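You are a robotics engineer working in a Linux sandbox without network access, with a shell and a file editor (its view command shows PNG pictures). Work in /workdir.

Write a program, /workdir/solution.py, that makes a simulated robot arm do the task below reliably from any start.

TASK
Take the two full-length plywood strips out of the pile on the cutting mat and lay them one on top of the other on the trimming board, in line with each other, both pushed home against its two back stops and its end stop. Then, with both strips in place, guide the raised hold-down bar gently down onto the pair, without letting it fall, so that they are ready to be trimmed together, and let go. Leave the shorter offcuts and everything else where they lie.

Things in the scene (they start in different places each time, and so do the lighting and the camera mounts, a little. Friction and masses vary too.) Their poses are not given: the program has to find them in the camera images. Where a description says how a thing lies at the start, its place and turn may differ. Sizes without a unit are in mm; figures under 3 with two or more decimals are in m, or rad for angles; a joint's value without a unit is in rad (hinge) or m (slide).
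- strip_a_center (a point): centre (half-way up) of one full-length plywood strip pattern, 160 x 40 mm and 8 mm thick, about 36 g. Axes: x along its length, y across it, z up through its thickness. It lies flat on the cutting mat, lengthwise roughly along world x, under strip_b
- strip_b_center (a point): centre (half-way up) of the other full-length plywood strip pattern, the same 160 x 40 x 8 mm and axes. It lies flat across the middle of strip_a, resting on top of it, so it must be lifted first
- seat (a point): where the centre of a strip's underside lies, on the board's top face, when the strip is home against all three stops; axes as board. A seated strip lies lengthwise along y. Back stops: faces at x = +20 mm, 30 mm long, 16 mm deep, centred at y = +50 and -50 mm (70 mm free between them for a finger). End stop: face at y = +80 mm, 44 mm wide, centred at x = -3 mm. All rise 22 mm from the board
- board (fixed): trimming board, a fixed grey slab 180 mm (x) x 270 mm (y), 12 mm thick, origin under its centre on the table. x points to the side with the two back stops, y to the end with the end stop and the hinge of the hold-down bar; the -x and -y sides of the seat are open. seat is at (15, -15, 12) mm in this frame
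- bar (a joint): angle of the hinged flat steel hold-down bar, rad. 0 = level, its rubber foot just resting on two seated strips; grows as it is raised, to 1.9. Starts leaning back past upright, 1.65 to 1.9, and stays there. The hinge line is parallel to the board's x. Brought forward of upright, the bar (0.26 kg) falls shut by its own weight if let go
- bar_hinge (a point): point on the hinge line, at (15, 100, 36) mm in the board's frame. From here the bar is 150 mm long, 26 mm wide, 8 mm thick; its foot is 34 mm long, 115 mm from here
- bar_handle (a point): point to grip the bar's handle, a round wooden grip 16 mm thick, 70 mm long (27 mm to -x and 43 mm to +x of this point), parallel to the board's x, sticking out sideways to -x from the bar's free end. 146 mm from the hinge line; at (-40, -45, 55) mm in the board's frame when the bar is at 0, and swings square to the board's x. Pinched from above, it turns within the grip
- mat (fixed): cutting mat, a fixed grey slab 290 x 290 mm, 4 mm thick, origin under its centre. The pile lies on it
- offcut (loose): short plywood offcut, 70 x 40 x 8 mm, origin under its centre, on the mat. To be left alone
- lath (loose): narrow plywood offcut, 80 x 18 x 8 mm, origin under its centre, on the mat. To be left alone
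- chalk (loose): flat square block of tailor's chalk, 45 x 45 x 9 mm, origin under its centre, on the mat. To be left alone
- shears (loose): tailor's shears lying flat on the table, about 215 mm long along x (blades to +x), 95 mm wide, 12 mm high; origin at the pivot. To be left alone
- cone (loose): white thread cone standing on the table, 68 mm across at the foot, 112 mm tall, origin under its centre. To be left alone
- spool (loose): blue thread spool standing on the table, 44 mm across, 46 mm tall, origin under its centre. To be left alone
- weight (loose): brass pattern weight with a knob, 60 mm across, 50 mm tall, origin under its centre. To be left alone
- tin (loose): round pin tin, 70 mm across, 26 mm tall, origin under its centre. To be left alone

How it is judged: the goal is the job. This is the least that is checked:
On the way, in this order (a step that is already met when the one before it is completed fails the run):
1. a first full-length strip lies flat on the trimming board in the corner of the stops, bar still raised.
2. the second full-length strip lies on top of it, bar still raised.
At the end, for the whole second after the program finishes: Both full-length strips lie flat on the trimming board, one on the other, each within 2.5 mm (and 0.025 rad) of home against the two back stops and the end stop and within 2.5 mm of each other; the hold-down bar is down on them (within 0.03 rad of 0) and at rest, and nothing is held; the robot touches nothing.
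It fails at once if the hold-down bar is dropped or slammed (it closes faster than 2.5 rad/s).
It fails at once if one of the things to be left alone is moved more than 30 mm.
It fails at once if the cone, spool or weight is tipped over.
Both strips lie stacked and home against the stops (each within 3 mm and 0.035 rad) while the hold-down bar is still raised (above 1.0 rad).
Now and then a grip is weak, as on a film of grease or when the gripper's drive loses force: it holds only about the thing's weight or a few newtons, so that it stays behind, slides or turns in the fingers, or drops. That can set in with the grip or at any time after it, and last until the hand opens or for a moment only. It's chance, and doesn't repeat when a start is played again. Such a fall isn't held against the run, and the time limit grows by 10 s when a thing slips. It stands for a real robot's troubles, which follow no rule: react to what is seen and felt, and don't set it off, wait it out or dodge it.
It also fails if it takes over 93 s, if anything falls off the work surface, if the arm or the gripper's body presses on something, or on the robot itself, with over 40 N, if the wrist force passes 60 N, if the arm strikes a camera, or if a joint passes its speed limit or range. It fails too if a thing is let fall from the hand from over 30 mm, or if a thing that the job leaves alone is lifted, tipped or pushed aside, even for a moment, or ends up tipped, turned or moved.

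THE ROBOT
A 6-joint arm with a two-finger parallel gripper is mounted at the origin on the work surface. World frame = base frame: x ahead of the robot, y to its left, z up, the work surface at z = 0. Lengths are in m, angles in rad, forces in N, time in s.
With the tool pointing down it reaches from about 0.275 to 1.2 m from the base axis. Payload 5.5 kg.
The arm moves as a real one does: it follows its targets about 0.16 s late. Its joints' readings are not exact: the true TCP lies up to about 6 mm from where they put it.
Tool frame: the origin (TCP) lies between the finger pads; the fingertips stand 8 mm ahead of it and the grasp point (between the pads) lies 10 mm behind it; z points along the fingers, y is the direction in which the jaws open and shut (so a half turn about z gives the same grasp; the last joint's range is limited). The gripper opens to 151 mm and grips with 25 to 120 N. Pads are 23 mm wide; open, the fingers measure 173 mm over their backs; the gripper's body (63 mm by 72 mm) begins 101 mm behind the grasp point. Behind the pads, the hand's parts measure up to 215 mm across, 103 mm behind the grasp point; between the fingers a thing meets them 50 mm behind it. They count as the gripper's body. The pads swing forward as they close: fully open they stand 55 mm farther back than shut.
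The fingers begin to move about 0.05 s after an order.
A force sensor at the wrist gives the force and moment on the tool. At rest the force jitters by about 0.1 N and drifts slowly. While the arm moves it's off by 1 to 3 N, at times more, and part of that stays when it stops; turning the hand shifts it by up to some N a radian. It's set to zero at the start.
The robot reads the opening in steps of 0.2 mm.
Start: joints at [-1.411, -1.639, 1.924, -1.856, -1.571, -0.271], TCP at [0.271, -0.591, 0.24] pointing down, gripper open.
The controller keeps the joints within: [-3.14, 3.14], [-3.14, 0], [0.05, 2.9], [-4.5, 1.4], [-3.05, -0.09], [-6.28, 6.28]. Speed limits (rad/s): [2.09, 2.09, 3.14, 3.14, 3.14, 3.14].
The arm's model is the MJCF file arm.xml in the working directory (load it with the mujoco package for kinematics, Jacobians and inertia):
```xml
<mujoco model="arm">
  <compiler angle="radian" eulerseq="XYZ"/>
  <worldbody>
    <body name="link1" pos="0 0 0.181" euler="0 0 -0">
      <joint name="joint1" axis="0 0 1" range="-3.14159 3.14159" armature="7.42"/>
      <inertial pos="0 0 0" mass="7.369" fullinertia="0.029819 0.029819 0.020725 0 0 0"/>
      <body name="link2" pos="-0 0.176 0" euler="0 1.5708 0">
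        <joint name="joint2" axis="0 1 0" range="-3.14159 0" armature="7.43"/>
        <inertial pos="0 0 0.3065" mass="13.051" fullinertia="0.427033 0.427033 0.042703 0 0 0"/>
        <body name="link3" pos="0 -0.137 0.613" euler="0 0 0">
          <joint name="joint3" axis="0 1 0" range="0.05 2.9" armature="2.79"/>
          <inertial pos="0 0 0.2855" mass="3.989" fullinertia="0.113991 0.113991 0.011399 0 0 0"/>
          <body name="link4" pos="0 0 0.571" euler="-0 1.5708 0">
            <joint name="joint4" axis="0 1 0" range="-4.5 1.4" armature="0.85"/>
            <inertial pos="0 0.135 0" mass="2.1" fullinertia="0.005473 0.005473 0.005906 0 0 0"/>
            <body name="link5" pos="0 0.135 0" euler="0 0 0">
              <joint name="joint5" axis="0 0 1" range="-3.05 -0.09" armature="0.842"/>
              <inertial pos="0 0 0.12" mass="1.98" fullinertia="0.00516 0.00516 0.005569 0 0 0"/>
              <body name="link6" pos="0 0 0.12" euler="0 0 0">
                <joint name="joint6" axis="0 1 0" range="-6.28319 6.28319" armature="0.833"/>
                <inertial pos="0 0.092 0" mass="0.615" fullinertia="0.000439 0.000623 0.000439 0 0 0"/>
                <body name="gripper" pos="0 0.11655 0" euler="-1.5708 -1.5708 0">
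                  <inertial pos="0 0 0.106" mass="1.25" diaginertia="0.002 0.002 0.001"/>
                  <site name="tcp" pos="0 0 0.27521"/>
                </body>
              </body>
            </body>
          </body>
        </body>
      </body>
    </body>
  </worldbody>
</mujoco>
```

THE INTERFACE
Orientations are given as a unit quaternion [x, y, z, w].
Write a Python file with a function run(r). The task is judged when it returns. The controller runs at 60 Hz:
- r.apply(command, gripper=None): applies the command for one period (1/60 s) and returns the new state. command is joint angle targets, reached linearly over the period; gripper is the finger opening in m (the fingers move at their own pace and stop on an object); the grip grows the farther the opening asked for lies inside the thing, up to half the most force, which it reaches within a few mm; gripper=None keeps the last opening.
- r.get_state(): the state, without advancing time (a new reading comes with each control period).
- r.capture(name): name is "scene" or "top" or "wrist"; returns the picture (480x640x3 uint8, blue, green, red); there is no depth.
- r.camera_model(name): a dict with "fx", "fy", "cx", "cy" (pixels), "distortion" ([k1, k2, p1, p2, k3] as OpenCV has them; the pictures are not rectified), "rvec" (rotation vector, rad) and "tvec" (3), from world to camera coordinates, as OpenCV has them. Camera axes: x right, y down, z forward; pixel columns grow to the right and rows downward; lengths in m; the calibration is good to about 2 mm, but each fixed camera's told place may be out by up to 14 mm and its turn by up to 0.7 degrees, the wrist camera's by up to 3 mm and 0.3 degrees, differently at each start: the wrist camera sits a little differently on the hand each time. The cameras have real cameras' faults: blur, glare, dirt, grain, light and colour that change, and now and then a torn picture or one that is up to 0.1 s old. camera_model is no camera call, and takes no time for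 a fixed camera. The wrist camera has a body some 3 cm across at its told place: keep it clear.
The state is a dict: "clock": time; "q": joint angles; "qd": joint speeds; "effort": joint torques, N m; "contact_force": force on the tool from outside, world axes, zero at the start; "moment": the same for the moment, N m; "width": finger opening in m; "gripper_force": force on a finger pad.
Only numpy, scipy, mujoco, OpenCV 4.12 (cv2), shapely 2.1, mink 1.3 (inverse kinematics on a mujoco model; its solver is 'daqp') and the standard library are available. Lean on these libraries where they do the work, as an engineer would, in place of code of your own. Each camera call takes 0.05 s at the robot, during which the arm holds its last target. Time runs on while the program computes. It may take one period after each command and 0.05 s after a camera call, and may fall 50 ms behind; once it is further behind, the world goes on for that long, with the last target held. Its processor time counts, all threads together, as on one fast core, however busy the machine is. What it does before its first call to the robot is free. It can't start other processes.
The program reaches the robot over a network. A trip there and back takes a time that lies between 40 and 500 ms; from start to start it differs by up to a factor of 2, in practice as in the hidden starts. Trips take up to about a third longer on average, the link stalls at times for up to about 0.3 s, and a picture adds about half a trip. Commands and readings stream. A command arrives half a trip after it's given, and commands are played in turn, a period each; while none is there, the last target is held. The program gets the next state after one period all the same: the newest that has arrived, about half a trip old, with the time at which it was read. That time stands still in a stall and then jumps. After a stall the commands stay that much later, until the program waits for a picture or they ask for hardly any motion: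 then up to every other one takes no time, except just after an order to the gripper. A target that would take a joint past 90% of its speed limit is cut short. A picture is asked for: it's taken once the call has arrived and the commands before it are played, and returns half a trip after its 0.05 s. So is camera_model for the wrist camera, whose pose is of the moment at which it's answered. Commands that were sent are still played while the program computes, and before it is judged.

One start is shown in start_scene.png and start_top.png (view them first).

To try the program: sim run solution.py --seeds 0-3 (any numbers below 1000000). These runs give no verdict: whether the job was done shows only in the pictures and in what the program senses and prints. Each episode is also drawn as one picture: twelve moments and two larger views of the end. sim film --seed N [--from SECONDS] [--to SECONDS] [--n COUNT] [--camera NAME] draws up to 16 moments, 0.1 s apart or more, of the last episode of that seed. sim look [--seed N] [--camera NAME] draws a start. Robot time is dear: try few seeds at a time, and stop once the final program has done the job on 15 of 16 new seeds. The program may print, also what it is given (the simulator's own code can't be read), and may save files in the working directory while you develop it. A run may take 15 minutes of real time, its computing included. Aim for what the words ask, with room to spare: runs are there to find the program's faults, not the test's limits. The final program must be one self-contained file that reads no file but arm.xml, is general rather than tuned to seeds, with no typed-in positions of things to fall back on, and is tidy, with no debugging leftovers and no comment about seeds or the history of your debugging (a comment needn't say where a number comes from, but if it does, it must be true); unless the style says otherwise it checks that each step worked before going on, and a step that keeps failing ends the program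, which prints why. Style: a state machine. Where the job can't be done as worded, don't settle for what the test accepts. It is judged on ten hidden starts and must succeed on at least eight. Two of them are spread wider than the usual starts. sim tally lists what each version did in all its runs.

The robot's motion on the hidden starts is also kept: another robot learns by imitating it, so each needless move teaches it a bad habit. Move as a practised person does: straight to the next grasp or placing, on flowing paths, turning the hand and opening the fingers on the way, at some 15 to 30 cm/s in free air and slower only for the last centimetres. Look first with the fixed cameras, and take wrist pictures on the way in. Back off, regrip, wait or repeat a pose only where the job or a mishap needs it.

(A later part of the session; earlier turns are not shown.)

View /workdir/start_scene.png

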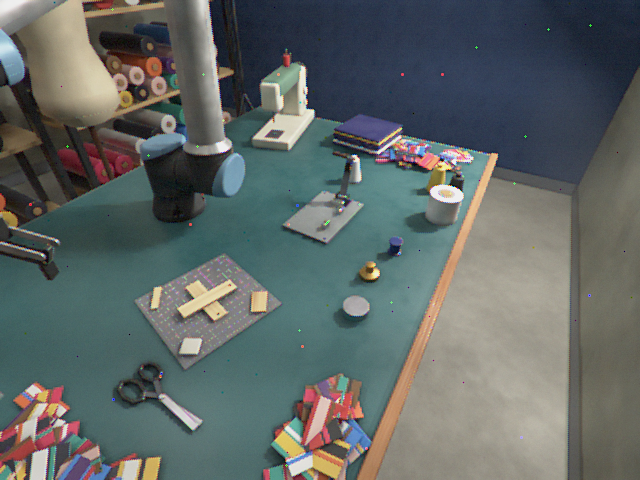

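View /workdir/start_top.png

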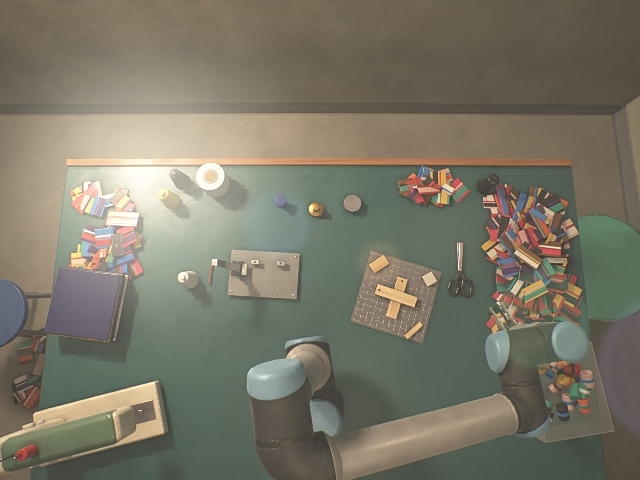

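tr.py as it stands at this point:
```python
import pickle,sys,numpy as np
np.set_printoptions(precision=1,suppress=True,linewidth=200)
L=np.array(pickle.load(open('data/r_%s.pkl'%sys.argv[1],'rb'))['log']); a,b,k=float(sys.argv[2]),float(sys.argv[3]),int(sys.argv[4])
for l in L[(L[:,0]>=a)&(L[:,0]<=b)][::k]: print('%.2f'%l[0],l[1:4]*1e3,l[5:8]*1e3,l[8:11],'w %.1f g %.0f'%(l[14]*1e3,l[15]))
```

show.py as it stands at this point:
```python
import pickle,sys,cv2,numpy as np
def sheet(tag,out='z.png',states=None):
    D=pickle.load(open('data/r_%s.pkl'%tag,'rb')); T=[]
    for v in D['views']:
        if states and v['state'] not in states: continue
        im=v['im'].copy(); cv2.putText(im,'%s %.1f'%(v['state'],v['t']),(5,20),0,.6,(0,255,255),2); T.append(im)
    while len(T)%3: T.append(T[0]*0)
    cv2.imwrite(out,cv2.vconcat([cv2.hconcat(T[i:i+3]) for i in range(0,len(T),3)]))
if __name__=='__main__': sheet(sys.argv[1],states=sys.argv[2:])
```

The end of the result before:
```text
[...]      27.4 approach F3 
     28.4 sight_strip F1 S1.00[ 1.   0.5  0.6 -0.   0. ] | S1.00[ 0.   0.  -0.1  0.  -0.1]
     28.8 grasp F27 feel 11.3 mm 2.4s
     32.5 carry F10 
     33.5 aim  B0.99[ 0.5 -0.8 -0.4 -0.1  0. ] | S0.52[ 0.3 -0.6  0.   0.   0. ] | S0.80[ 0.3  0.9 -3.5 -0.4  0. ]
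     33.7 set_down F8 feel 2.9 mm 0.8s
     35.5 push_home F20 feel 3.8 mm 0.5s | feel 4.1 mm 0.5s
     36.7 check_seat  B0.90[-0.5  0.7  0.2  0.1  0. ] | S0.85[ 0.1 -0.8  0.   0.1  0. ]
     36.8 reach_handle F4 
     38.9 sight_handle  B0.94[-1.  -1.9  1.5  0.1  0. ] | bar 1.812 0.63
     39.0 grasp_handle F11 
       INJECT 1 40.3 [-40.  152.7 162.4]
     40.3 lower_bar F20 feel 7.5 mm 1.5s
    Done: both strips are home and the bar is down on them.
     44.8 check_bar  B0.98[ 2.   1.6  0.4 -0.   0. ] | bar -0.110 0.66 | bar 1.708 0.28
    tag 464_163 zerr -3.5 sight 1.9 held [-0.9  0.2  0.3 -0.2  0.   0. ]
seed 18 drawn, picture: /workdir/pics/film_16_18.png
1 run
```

```bash
cd /workdir; python tr.py 575_228 25.2 26.3 2; echo; python tr.py 464_163 22.0 23.0 2;  python tr.py 464_163 17.1 17.7 2; python show.py 575_228 search sight_strip aim; cp z.png z1.png;  python show.py 464_163 search sight_strip aim sight_handle check_seat
```

View /workdir/z1.png

View /workdir/z.png

```text
25.20 [428.2  92.8  60. ] [428.   82.1  78.9] [ 1.1 -0.4  1. ] w 36.1 g 62
25.23 [428.4  95.1  55.5] [428.1  83.3  76.4] [ 1.3 -1.1  1.4] w 36.1 g 62
25.27 [428.4  96.4  50.9] [428.2  84.9  73.4] [ 1.3 -1.   0.8] w 36.1 g 62
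25.30 [428.4  96.6  46.7] [428.3  86.8  69.9] [ 1.6 -0.9  0.8] w 36.1 g 62
25.33 [428.4  96.6  42.9] [428.4  89.   66.1] [ 0.6 -0.1  0.8] w 36.1 g 62
25.37 [428.4  96.6  39.7] [428.4  91.   62.1] [1.  0.2 0.5] w 38.8 g 20
25.40 [428.4  96.6  37.1] [428.5  92.7  58. ] [0.7 0.6 0.3] w 43.0 g 0
25.43 [428.4  96.6  34.9] [428.5  93.9  53.9] [1.2 0.8 0.5] w 44.0 g 0
25.47 [428.4  96.6  33. ] [428.5  94.8  50. ] [ 1.3  1.  -0. ] w 44.0 g 0
25.50 [428.4  96.6  31.4] [428.5  95.4  46.3] [ 1.5  0.  -0. ] w 44.0 g 0
25.52 [428.4  96.6  30.1] [428.5  95.7  43.9] [ 1.5  0.5 -0.3] w 44.0 g 0
25.57 [428.4  96.6  29. ] [428.4  96.1  40.1] [1.3 0.  0. ] w 44.0 g 0
25.59 [428.4  96.6  28. ] [428.4  96.3  38.2] [ 1.1  0.2 -0. ] w 42.5 g 0
25.63 [428.4  96.6  27.3] [428.3  96.4  35.3] [ 0.6 -0.2 -0.3] w 36.3 g 0
25.66 [428.4  96.6  26.6] [428.3  96.5  33.9] [ 1.2  0.4 -0. ] w 34.4 g 0
25.70 [428.4  96.6  26.6] [428.3  96.6  31.8] [0.9 0.2 0.3] w 34.0 g 0
25.73 [428.4  96.6  26.6] [428.3  96.6  30.5] [-0.5  0.1  7. ] w 34.0 g 4
25.77 [428.4  96.6  26.6] [428.8  96.5  29.9] [-32.4   4.7  76.1] w 34.2 g 39
25.80 [428.4  96.6  26.6] [429.4  96.4  29.7] [ 0.4  3.2 29.6] w 36.7 g 15
25.82 [428.4  96.6  26.6] [429.7  96.4  29.3] [ 1.  -0.5  0.7] w 40.5 g 0
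25.87 [428.4  96.6  27. ] [429.   96.5  28. ] [ 0.2 -0.  -0.4] w 47.1 g 0
25.90 [428.4  96.6  28.4] [428.6  96.6  27.4] [ 2.6 -0.1  0.7] w 52.5 g 0
25.93 [428.4  96.6  30.8] [428.5  96.6  27.1] [ 0.7 -0.   0.5] w 55.6 g 0
25.97 [428.4  96.6  34. ] [428.4  96.6  26.9] [ 1.   0.2 -0.2] w 56.0 g 0
26.00 [428.4  96.6  38.1] [428.3  96.6  27.2] [ 1.2 -0.1 -0.5] w 56.0 g 0
26.03 [428.4  96.6  43.1] [428.2  96.6  27.8] [ 1.4 -0.  -0.8] w 56.0 g 0
26.06 [428.4  96.6  49. ] [428.2  96.6  28.7] [ 1.2  0.3 -0.7] w 56.0 g 0
26.10 [428.4  96.6  55.8] [428.1  96.6  31.1] [ 1.4 -0.2 -1.5] w 56.0 g 0
26.13 [428.4  96.6  63.4] [428.1  96.6  33.9] [ 1.5 -0.4 -1.5] w 56.0 g 0
26.17 [428.4  96.6  72. ] [428.1  96.6  37.5] [ 0.9  0.4 -1.6] w 56.0 g 0
26.20 [428.4  96.6  80.6] [428.1  96.7  41.9] [ 1.7  0.1 -1.6] w 56.0 g 0
26.23 [428.4  96.6  88.2] [428.2  96.6  47.2] [ 1.4  0.1 -1.1] w 56.0 g 0
26.27 [428.4  96.6  94.9] [428.3  96.6  53.4] [ 1.1  0.5 -1.1] w 56.0 g 0
26.30 [428.4  96.6 100.8] [428.3  96.6  60.3] [ 1.2  0.8 -0.4] w 56.0 g 0

22.01 [454.6 158.1   4.3] [454.6 158.1   5.5] [4.7 0.4 0.2] w 56.0 g 0
22.04 [454.6 158.1   4.1] [454.6 158.1   5.3] [4.5 0.5 0. ] w 56.0 g 0
22.07 [454.6 158.1   4. ] [454.6 158.1   5.1] [4.5 0.4 0.1] w 56.0 g 0
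22.11 [454.6 158.1   3.7] [454.6 158.1   4.9] [ 4.3  0.4 -0.1] w 56.0 g 0
22.14 [454.6 158.1   3.5] [454.6 158.1   4.7] [4.5 0.1 0.2] w 56.0 g 0
22.18 [454.6 158.1   3.3] [454.6 158.1   4.5] [4.5 0.2 0.2] w 56.0 g 0
22.20 [454.6 158.1   3.1] [454.6 158.1   4.4] [4.5 0.1 0.1] w 56.0 g 0
22.23 [454.6 158.1   3. ] [454.6 158.1   4.2] [ 4.5  0.5 -0.3] w 56.0 g 0
22.27 [454.6 158.1   2.7] [454.6 158.1   3.9] [ 4.6  0.1 -0.2] w 56.0 g 0
22.31 [454.6 158.1   2.6] [454.6 158.1   3.8] [ 4.4  0.2 -0. ] w 56.0 g 0
22.34 [454.6 158.1   2.4] [454.6 158.1   3.6] [4.3 0.5 0. ] w 56.0 g 0
22.38 [454.6 158.1   2.2] [454.6 158.1   3.4] [4.3 0.6 0.4] w 56.0 g 0
22.41 [454.6 158.1   2. ] [454.7 158.1   3.2] [-0.8  0.3 12. ] w 56.0 g 6
22.44 [454.6 158.1   4.1] [454.7 158.1   3.2] [-7.1  0.9 23.1] w 56.0 g 12
22.48 [454.6 158.1   5.3] [454.7 158.    3.1] [-11.8   0.7  32.5] w 56.0 g 16
22.51 [454.6 158.1   6.3] [454.7 158.    3.1] [-16.5   0.6  40.8] w 56.0 g 20
22.53 [454.6 158.1   7.1] [454.7 158.    3.2] [-10.6   1.3  28. ] w 56.0 g 14
22.57 [454.6 158.1   7.4] [454.7 158.1   3.4] [ 4.2  0.7 -0.5] w 56.0 g 0
22.61 [454.6 158.1   7.4] [454.6 158.1   3.9] [ 4.2  0.5 -0.5] w 56.0 g 0
22.63 [454.6 158.1   7.4] [454.6 158.1   4.3] [ 4.5  0.5 -0.1] w 56.0 g 0
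22.68 [454.6 158.1   7.4] [454.6 158.1   5.3] [4.3 0.3 0. ] w 56.0 g 0
22.71 [454.6 158.1   7.4] [454.6 158.1   5.9] [ 4.4  0.5 -0.1] w 56.0 g 0
22.74 [454.6 158.1   7.4] [454.7 158.1   6.5] [4.5 0.4 0. ] w 56.0 g 0
22.77 [454.6 158.1   7.4] [454.7 158.1   6.8] [ 4.5  0.2 -0.3] w 56.0 g 0
22.81 [454.6 158.1   7.4] [454.7 158.1   7.1] [4.3 0.4 0.1] w 53.5 g 0
22.84 [454.6 158.1   7.4] [454.7 158.1   7.2] [ 4.4  0.5 -0.3] w 48.8 g 0
22.88 [454.6 158.1   7.4] [454.7 158.1   7.3] [ 4.3  0.4 -0.1] w 43.8 g 0
22.91 [454.6 158.1   7.4] [454.7 158.1   7.4] [ 4.7  0.2 -0.1] w 40.1 g 0
22.94 [454.6 158.1   7.4] [454.8 158.1   7.5] [-0.4  0.7 13.2] w 38.8 g 21
22.98 [454.6 158.1   8.4] [455.  158.1   7.7] [-2.7  0.5 17.7] w 37.6 g 40
17.11 [454.9 158.3   7.6] [454.8 158.4   7.8] [4.6 0.6 0.3] w 43.8 g 0
17.14 [454.9 158.3   7.6] [454.9 158.4   7.7] [4.5 0.6 0.3] w 40.1 g 0
17.18 [454.9 158.3   7.6] [455.  158.3   7.8] [-1.1  0.2 16.1] w 38.8 g 21
17.21 [454.9 158.3   8.6] [455.3 158.3   8. ] [-3.5  0.4 20.6] w 37.6 g 40
17.24 [454.9 158.3  10.5] [455.5 158.3   8.2] [-5.1  0.7 26.3] w 36.5 g 58
17.27 [454.9 158.3  13.3] [455.7 158.3   8.3] [-0.1  0.5 15.4] w 36.3 g 60
17.30 [454.9 158.3  16.9] [455.7 158.3   8.4] [ 1.9  0.5 12.3] w 36.3 g 60
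17.34 [454.9 158.3  21.5] [455.5 158.3   8.6] [ 4.8  0.1 -0.9] w 36.1 g 61
17.38 [454.9 158.3  26.9] [455.1 158.3   9. ] [ 4.5  0.6 -1.6] w 36.1 g 61
17.41 [454.9 158.3  33.3] [454.7 158.4  10.2] [ 4.4  0.3 -1.5] w 38.2 g 31
17.44 [454.9 158.2  40.5] [454.6 158.3  12.2] [ 4.2 -0.2 -1.9] w 39.6 g 9
17.48 [455.  157.9  48.6] [454.6 158.3  14.9] [ 4.5  0.4 -2.2] w 39.8 g 3
17.51 [455.2 157.3  57.5] [454.5 158.3  18.5] [ 4.7  1.1 -1.8] w 40.0 g 2
17.54 [455.5 156.3  66.4] [454.6 158.3  23. ] [ 4.4  1.6 -0.2] w 39.4 g 0
17.57 [455.9 154.8  75.2] [454.7 158.2  28.2] [ 3.8  1.5 -1.7] w 34.7 g 0
17.61 [456.4 153.   83.6] [454.7 158.1  34.4] [ 3.8  1.7 -1.7] w 34.0 g 0
17.64 [456.9 151.2  90.6] [454.9 157.8  41.4] [ 4.3  1.2 -1.2] w 34.0 g 0
17.68 [457.3 149.4  96.3] [455.2 157.3  48.9] [ 4.   1.2 -0.4] w 34.0 g 0
```

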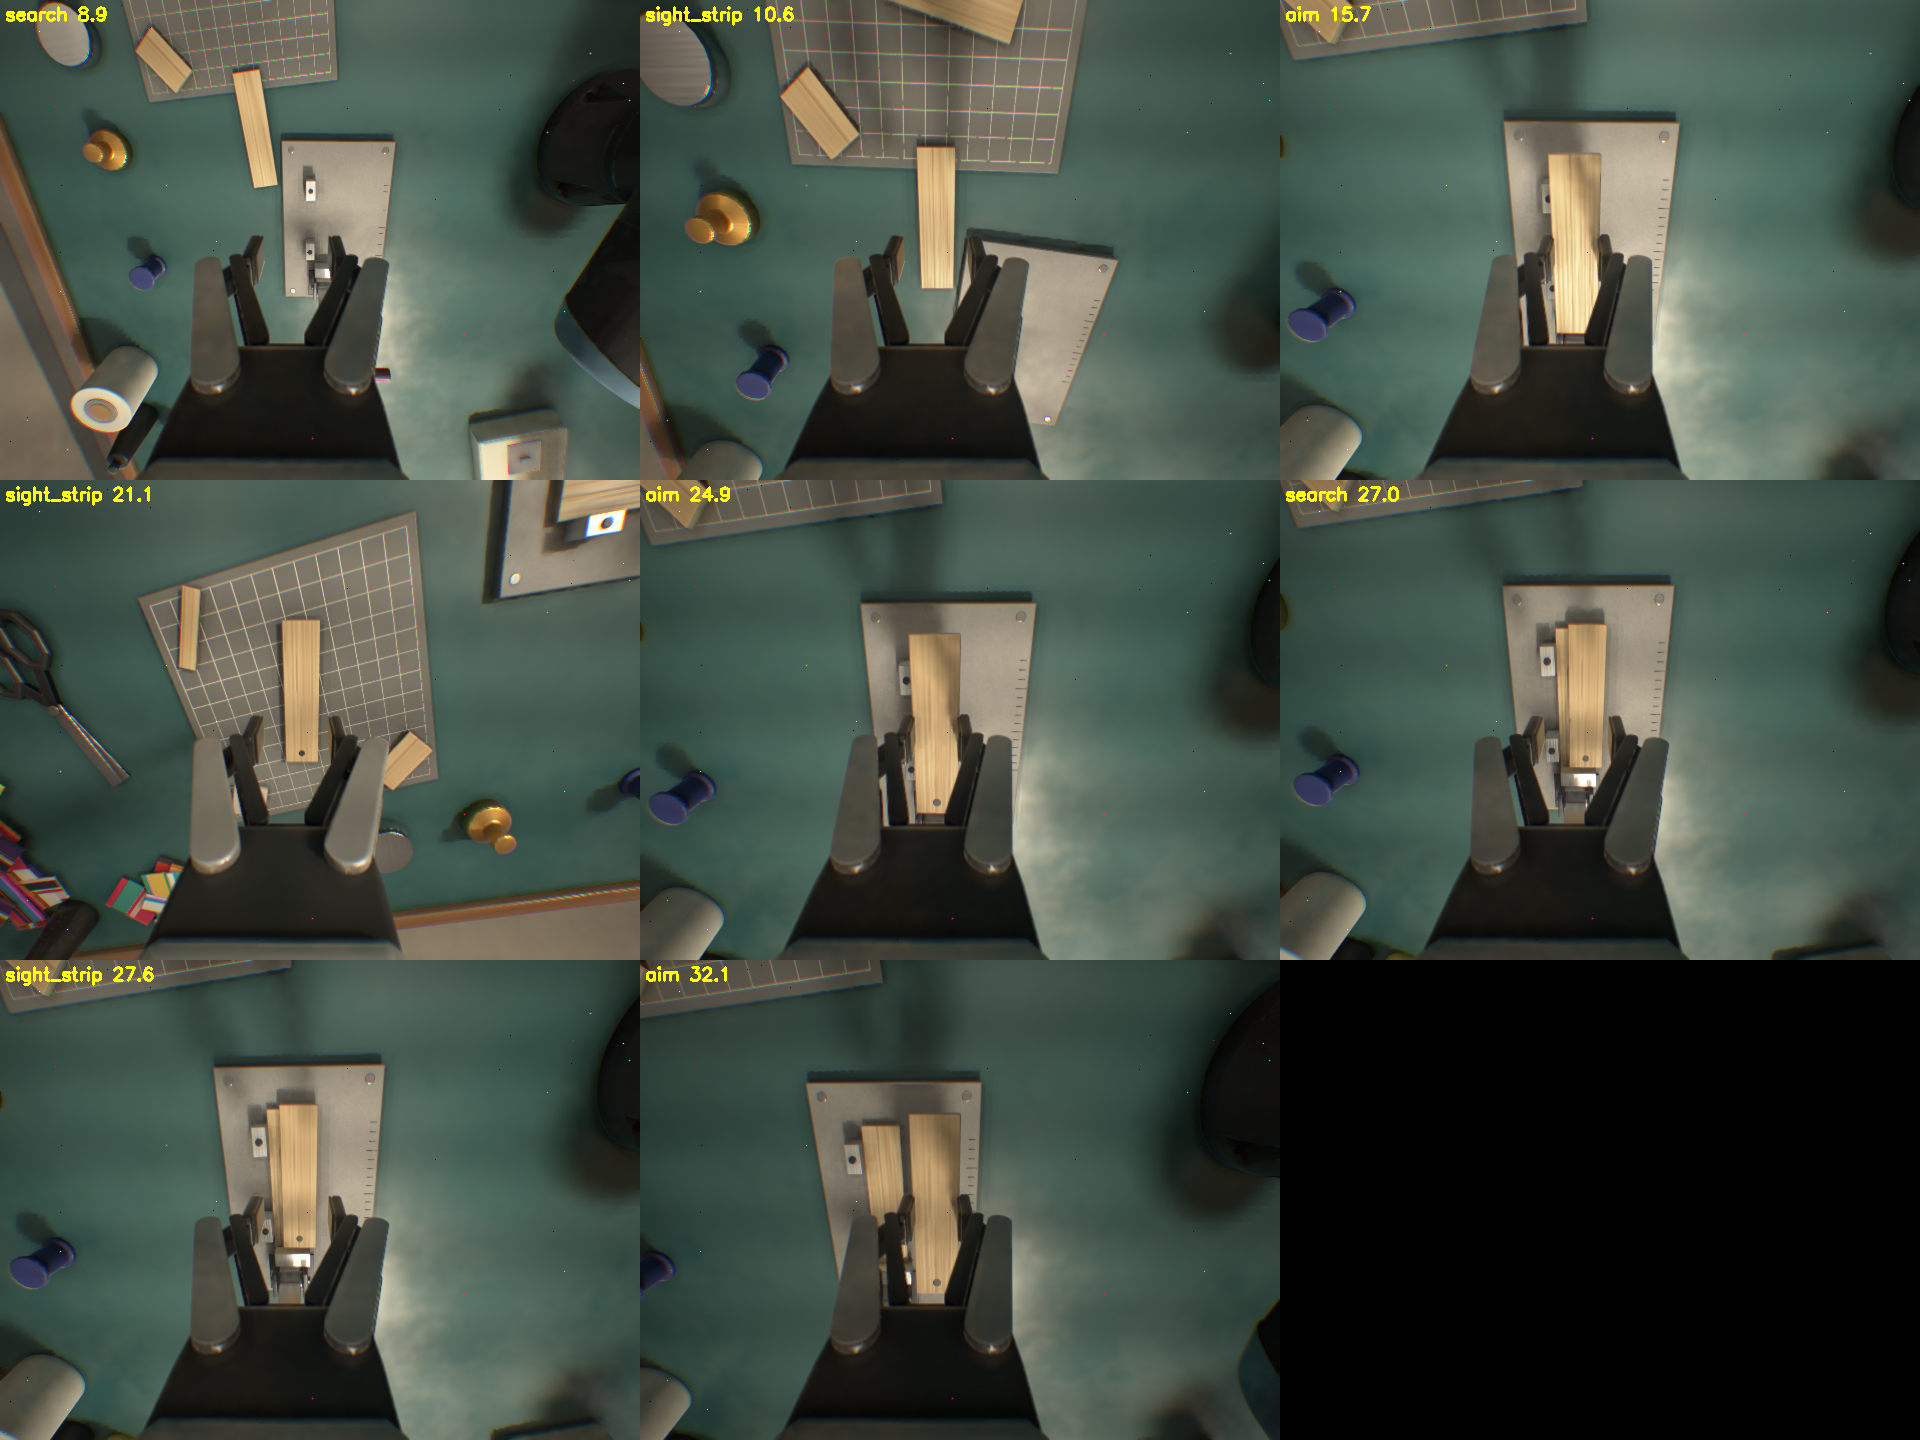

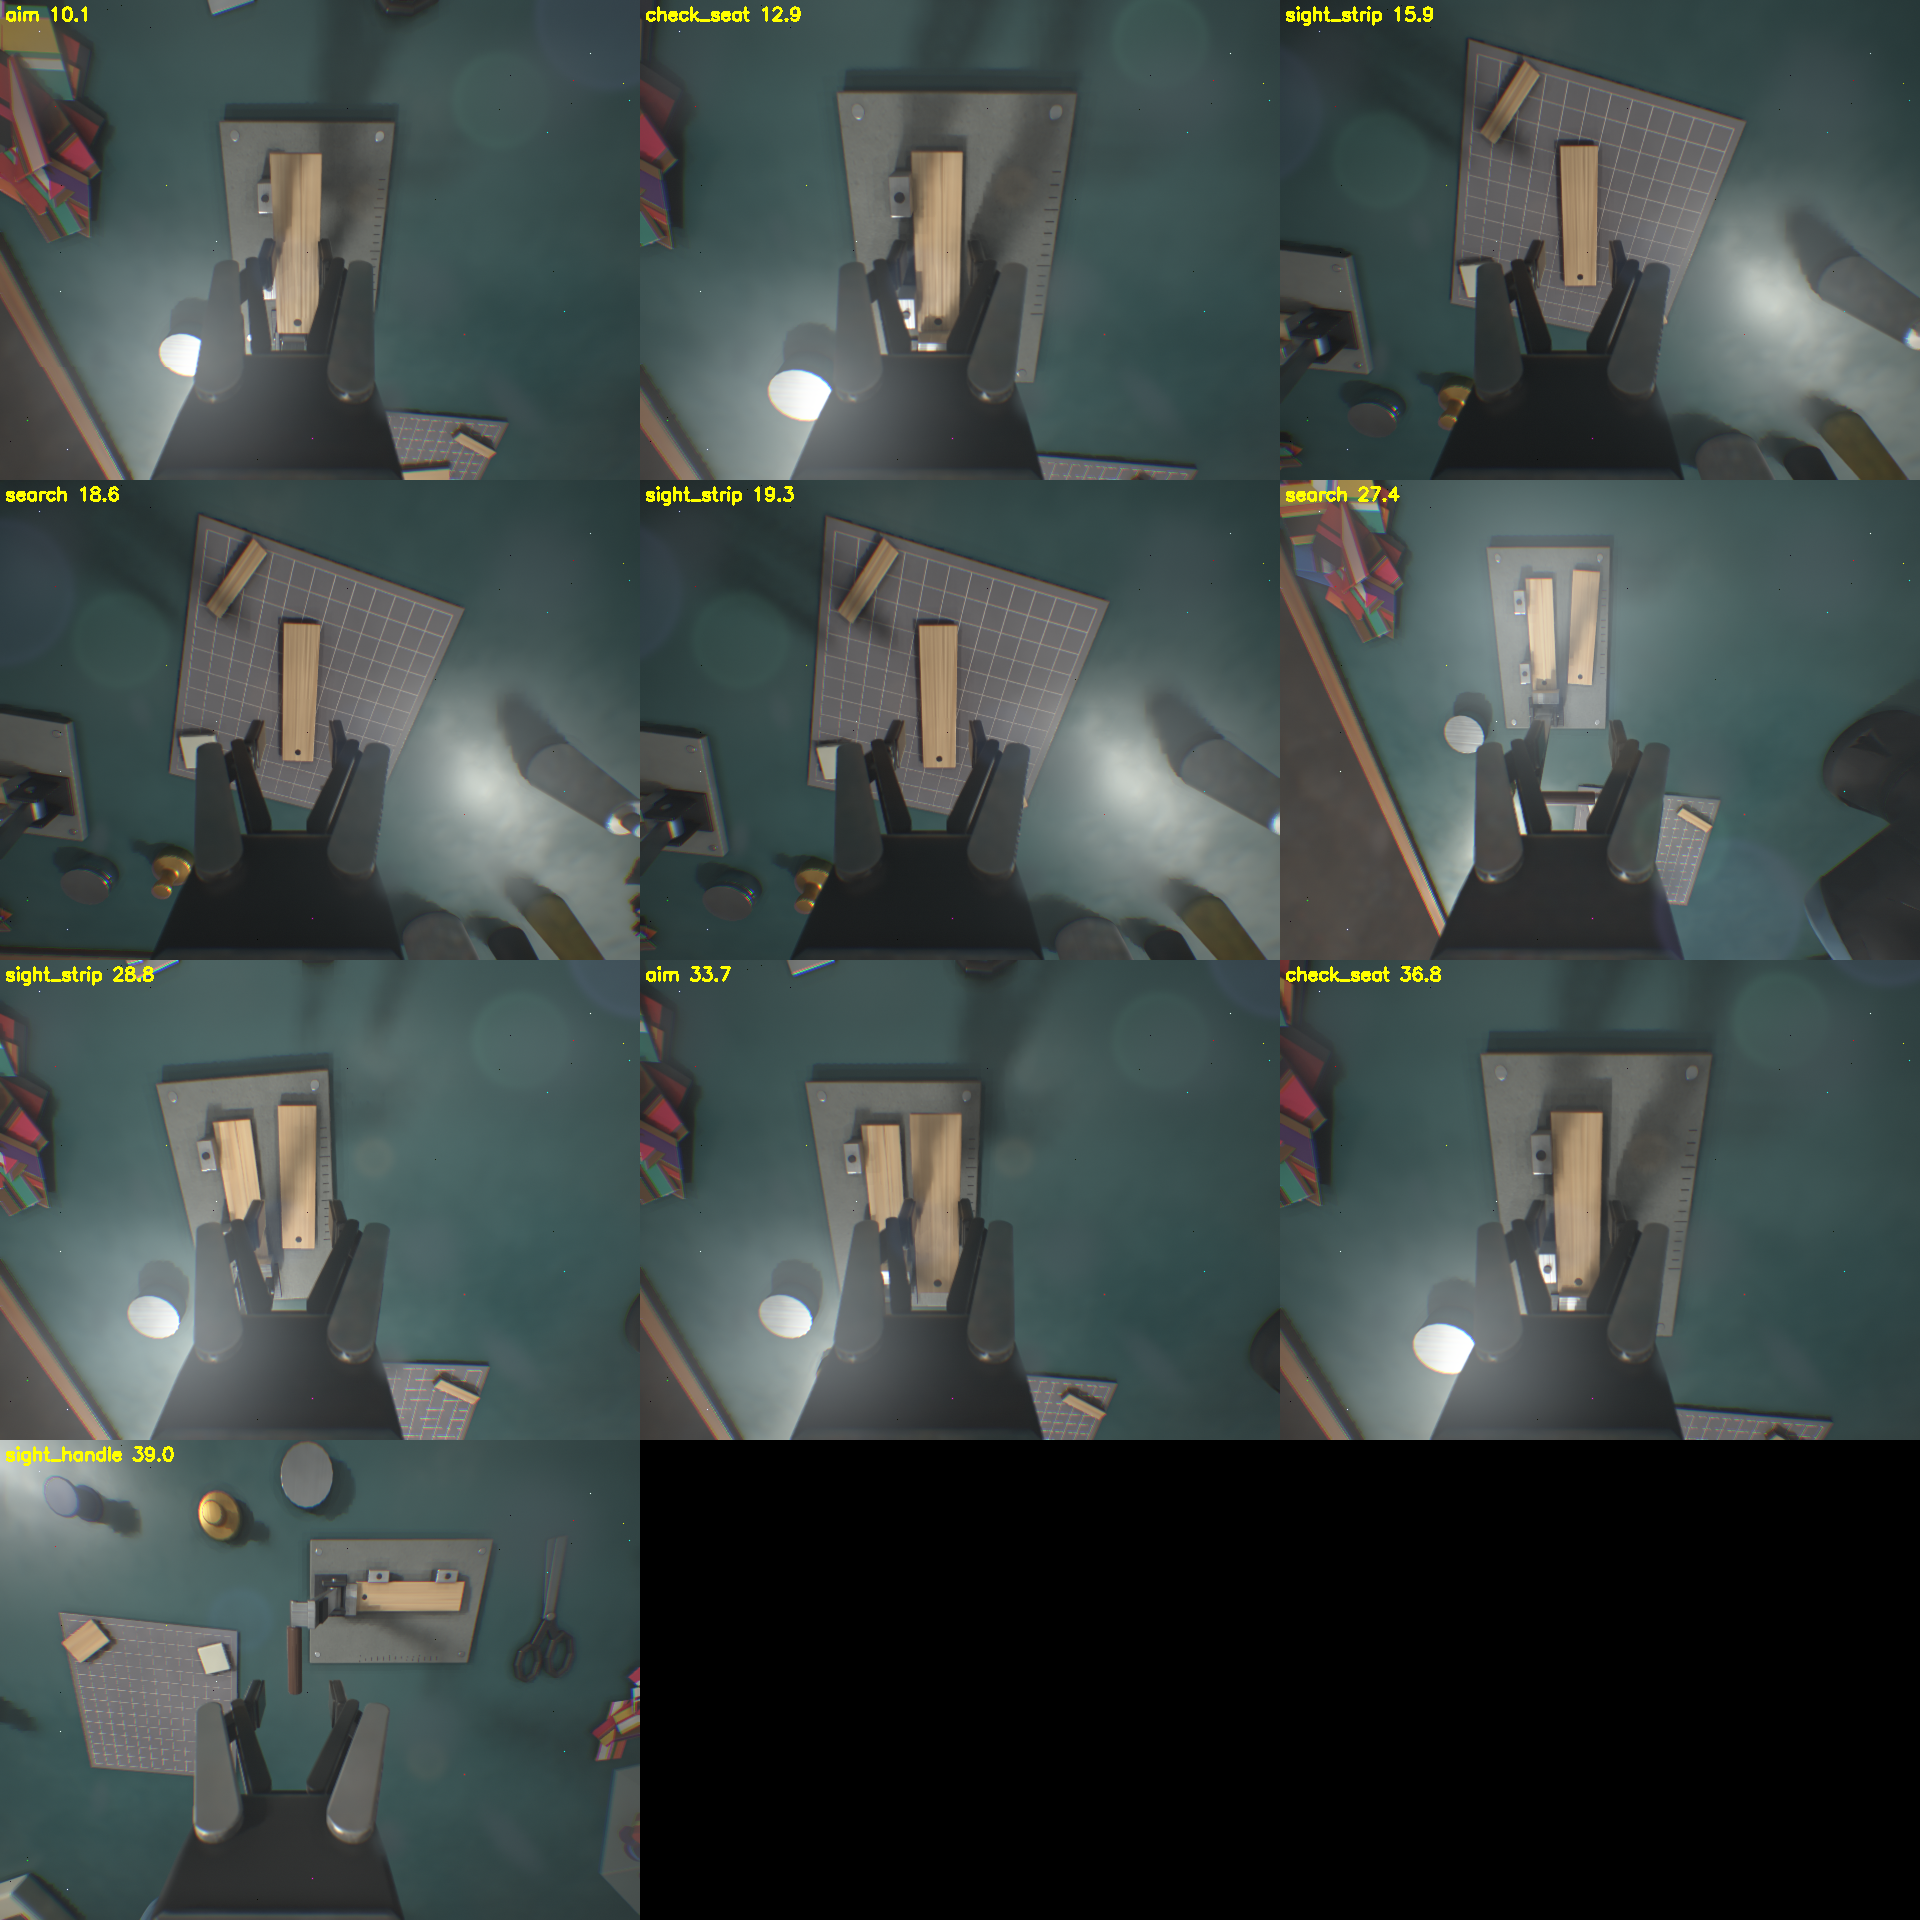

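```bash
cd /workdir; cat > pk.py <<'E'
import pickle,glob,numpy as np,sys
rows=[]
for fn in sorted(glob.glob('data/r_*')):
    D=pickle.load(open(fn,'rb')); L=np.array(D['log']); ev=D['ev']+[(999,'')]
    for (a,n),(b,_) in zip(ev,ev[1:]):
        if n in('grasp','seat','set_down','lower_bar'):
            S=L[(L[:,0]>a)&(L[:,0]<=b+.3)]
            if n=='grasp': S=S[S[:,14]>.055]
            if len(S)==0: continue
            F=np.linalg.norm(S[:,8:11]-S[0,8:11],axis=1); i=F.argmax()
            if F[i]>8: rows.append((n[:2],round(np.hypot(*S[i,5:7]),2),round(F[i])))
for k in ('gr','se','lo'): print(k,[(float(r[1]),r[2]) for r in sorted(rows) if r[0]==k])
E
python pk.py; python tr.py 569_264 12.0 13.0 2
```

```text
gr [(0.46, 32), (0.48, 46), (0.49, 21), (0.49, 23), (0.54, 33), (0.55, 25), (0.58, 19), (0.58, 25), (0.6, 27), (0.62, 20), (0.63, 18)]
se [(0.44, 30), (0.44, 33), (0.44, 92), (0.49, 20), (0.5, 19), (0.55, 18), (0.55, 19), (0.55, 22), (0.55, 32), (0.56, 17), (0.56, 19), (0.65, 15), (0.65, 16), (0.65, 16), (0.65, 19), (0.69, 16), (0.69, 22)]
lo [(0.39, 26), (0.44, 34), (0.51, 16), (0.51, 29), (0.52, 27), (0.61, 20), (0.62, 17), (0.65, 21)]
12.00 [ 482.7 -265.2   18.8] [ 482.7 -265.1   20.3] [-2.   0.6 -0.6] w 39.6 g 7
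12.03 [ 482.7 -265.2   18.8] [ 482.6 -265.1   19.7] [-2.   0.5 -0.3] w 39.6 g 7
12.06 [ 482.7 -265.2   18.5] [ 482.6 -265.1   19.5] [-2.2  0.7 -0.2] w 39.6 g 7
12.10 [ 482.7 -265.2   18.2] [ 482.7 -265.1   19.2] [-2.   0.5 -0.1] w 39.6 g 7
12.12 [ 482.7 -265.2   18. ] [ 482.7 -265.1   19. ] [-2.1  0.4 -0.1] w 39.6 g 7
12.16 [ 482.7 -265.2   17.7] [ 482.7 -265.2   18.9] [-2.   0.4 -0. ] w 39.6 g 7
12.20 [ 482.7 -265.2   17.6] [ 482.7 -265.2   18.7] [-2.   0.4 -0.1] w 39.6 g 7
12.22 [ 482.7 -265.2   17.3] [ 482.7 -265.2   18.6] [-1.9  0.6  0.3] w 39.6 g 7
12.26 [ 482.7 -265.2   17.2] [ 482.7 -265.2   18.4] [-1.9  0.7  0.1] w 39.6 g 7
12.29 [ 482.7 -265.2   17. ] [ 482.7 -265.2   18.2] [-2.   0.6  0.1] w 39.6 g 7
12.33 [ 482.7 -265.2   16.8] [ 482.7 -265.2   17.9] [-2.1  0.5  0.2] w 39.6 g 7
12.36 [ 482.7 -265.2   16.6] [ 482.7 -265.2   17.8] [-2.   0.2 -0.2] w 39.6 g 7
12.40 [ 482.7 -265.2   16.3] [ 482.7 -265.2   17.5] [-2.1  0.2  0. ] w 39.6 g 7
12.43 [ 482.7 -265.2   16.2] [ 482.7 -265.2   17.4] [-2.1  0.3  0.1] w 39.6 g 7
12.46 [ 482.7 -265.2   16. ] [ 482.7 -265.2   17.2] [-2.2  0.1  0. ] w 39.6 g 7
12.50 [ 482.7 -265.2   15.8] [ 482.7 -265.2   16.9] [-1.9  0.4 -0.1] w 39.6 g 7
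12.53 [ 482.7 -265.2   15.5] [ 482.7 -265.2   16.7] [-1.9  0.3 -0.2] w 39.6 g 7
12.56 [ 482.7 -265.2   15.3] [ 482.7 -265.2   16.6] [-1.9  0.5 -0. ] w 39.6 g 7
12.59 [ 482.7 -265.2   15.1] [ 482.7 -265.2   16.4] [-2.   0.3 -0.2] w 39.6 g 7
12.62 [ 482.7 -265.2   15. ] [ 482.7 -265.2   16.2] [-2.   0.4 -0.4] w 39.6 g 7
12.66 [ 482.7 -265.2   14.7] [ 482.7 -265.2   16. ] [-1.8  0.1 -0.4] w 39.6 g 7
12.69 [ 482.7 -265.2   14.6] [ 482.7 -265.2   15.8] [-1.8  0.3 -0.2] w 39.6 g 7
12.73 [ 482.7 -265.2   14.3] [ 482.7 -265.2   15.5] [-2.   0.2  0.8] w 39.6 g 7
12.77 [ 482.7 -265.2   14.2] [ 482.8 -265.2   15.3] [-1.8 -0.1  0.7] w 39.6 g 7
12.79 [ 482.7 -265.2   14. ] [ 482.7 -265.2   15.2] [-1.9  0.3  0.7] w 39.6 g 7
12.83 [ 482.7 -265.2   13.8] [ 482.7 -265.2   15. ] [-2.   0.4  0.9] w 39.6 g 7
12.86 [ 482.7 -265.2   13.6] [ 482.7 -265.3   14.9] [-2.   0.2  0.9] w 39.6 g 7
12.89 [ 482.7 -265.2   13.4] [ 482.7 -265.2   14.6] [-1.9  0.3  0.7] w 39.6 g 7
12.93 [ 482.7 -265.2   13.3] [ 482.8 -265.3   14.5] [-1.9  0.8  1.1] w 39.6 g 7
12.97 [ 482.7 -265.2   13. ] [ 482.9 -265.4   14.4] [-7.4  5.1 30.1] w 36.9 g 55
13.00 [ 483.  -265.2   15.2] [ 483.4 -265.8   14.7] [-4.1  2.4 15.5] w 36.5 g 61
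```

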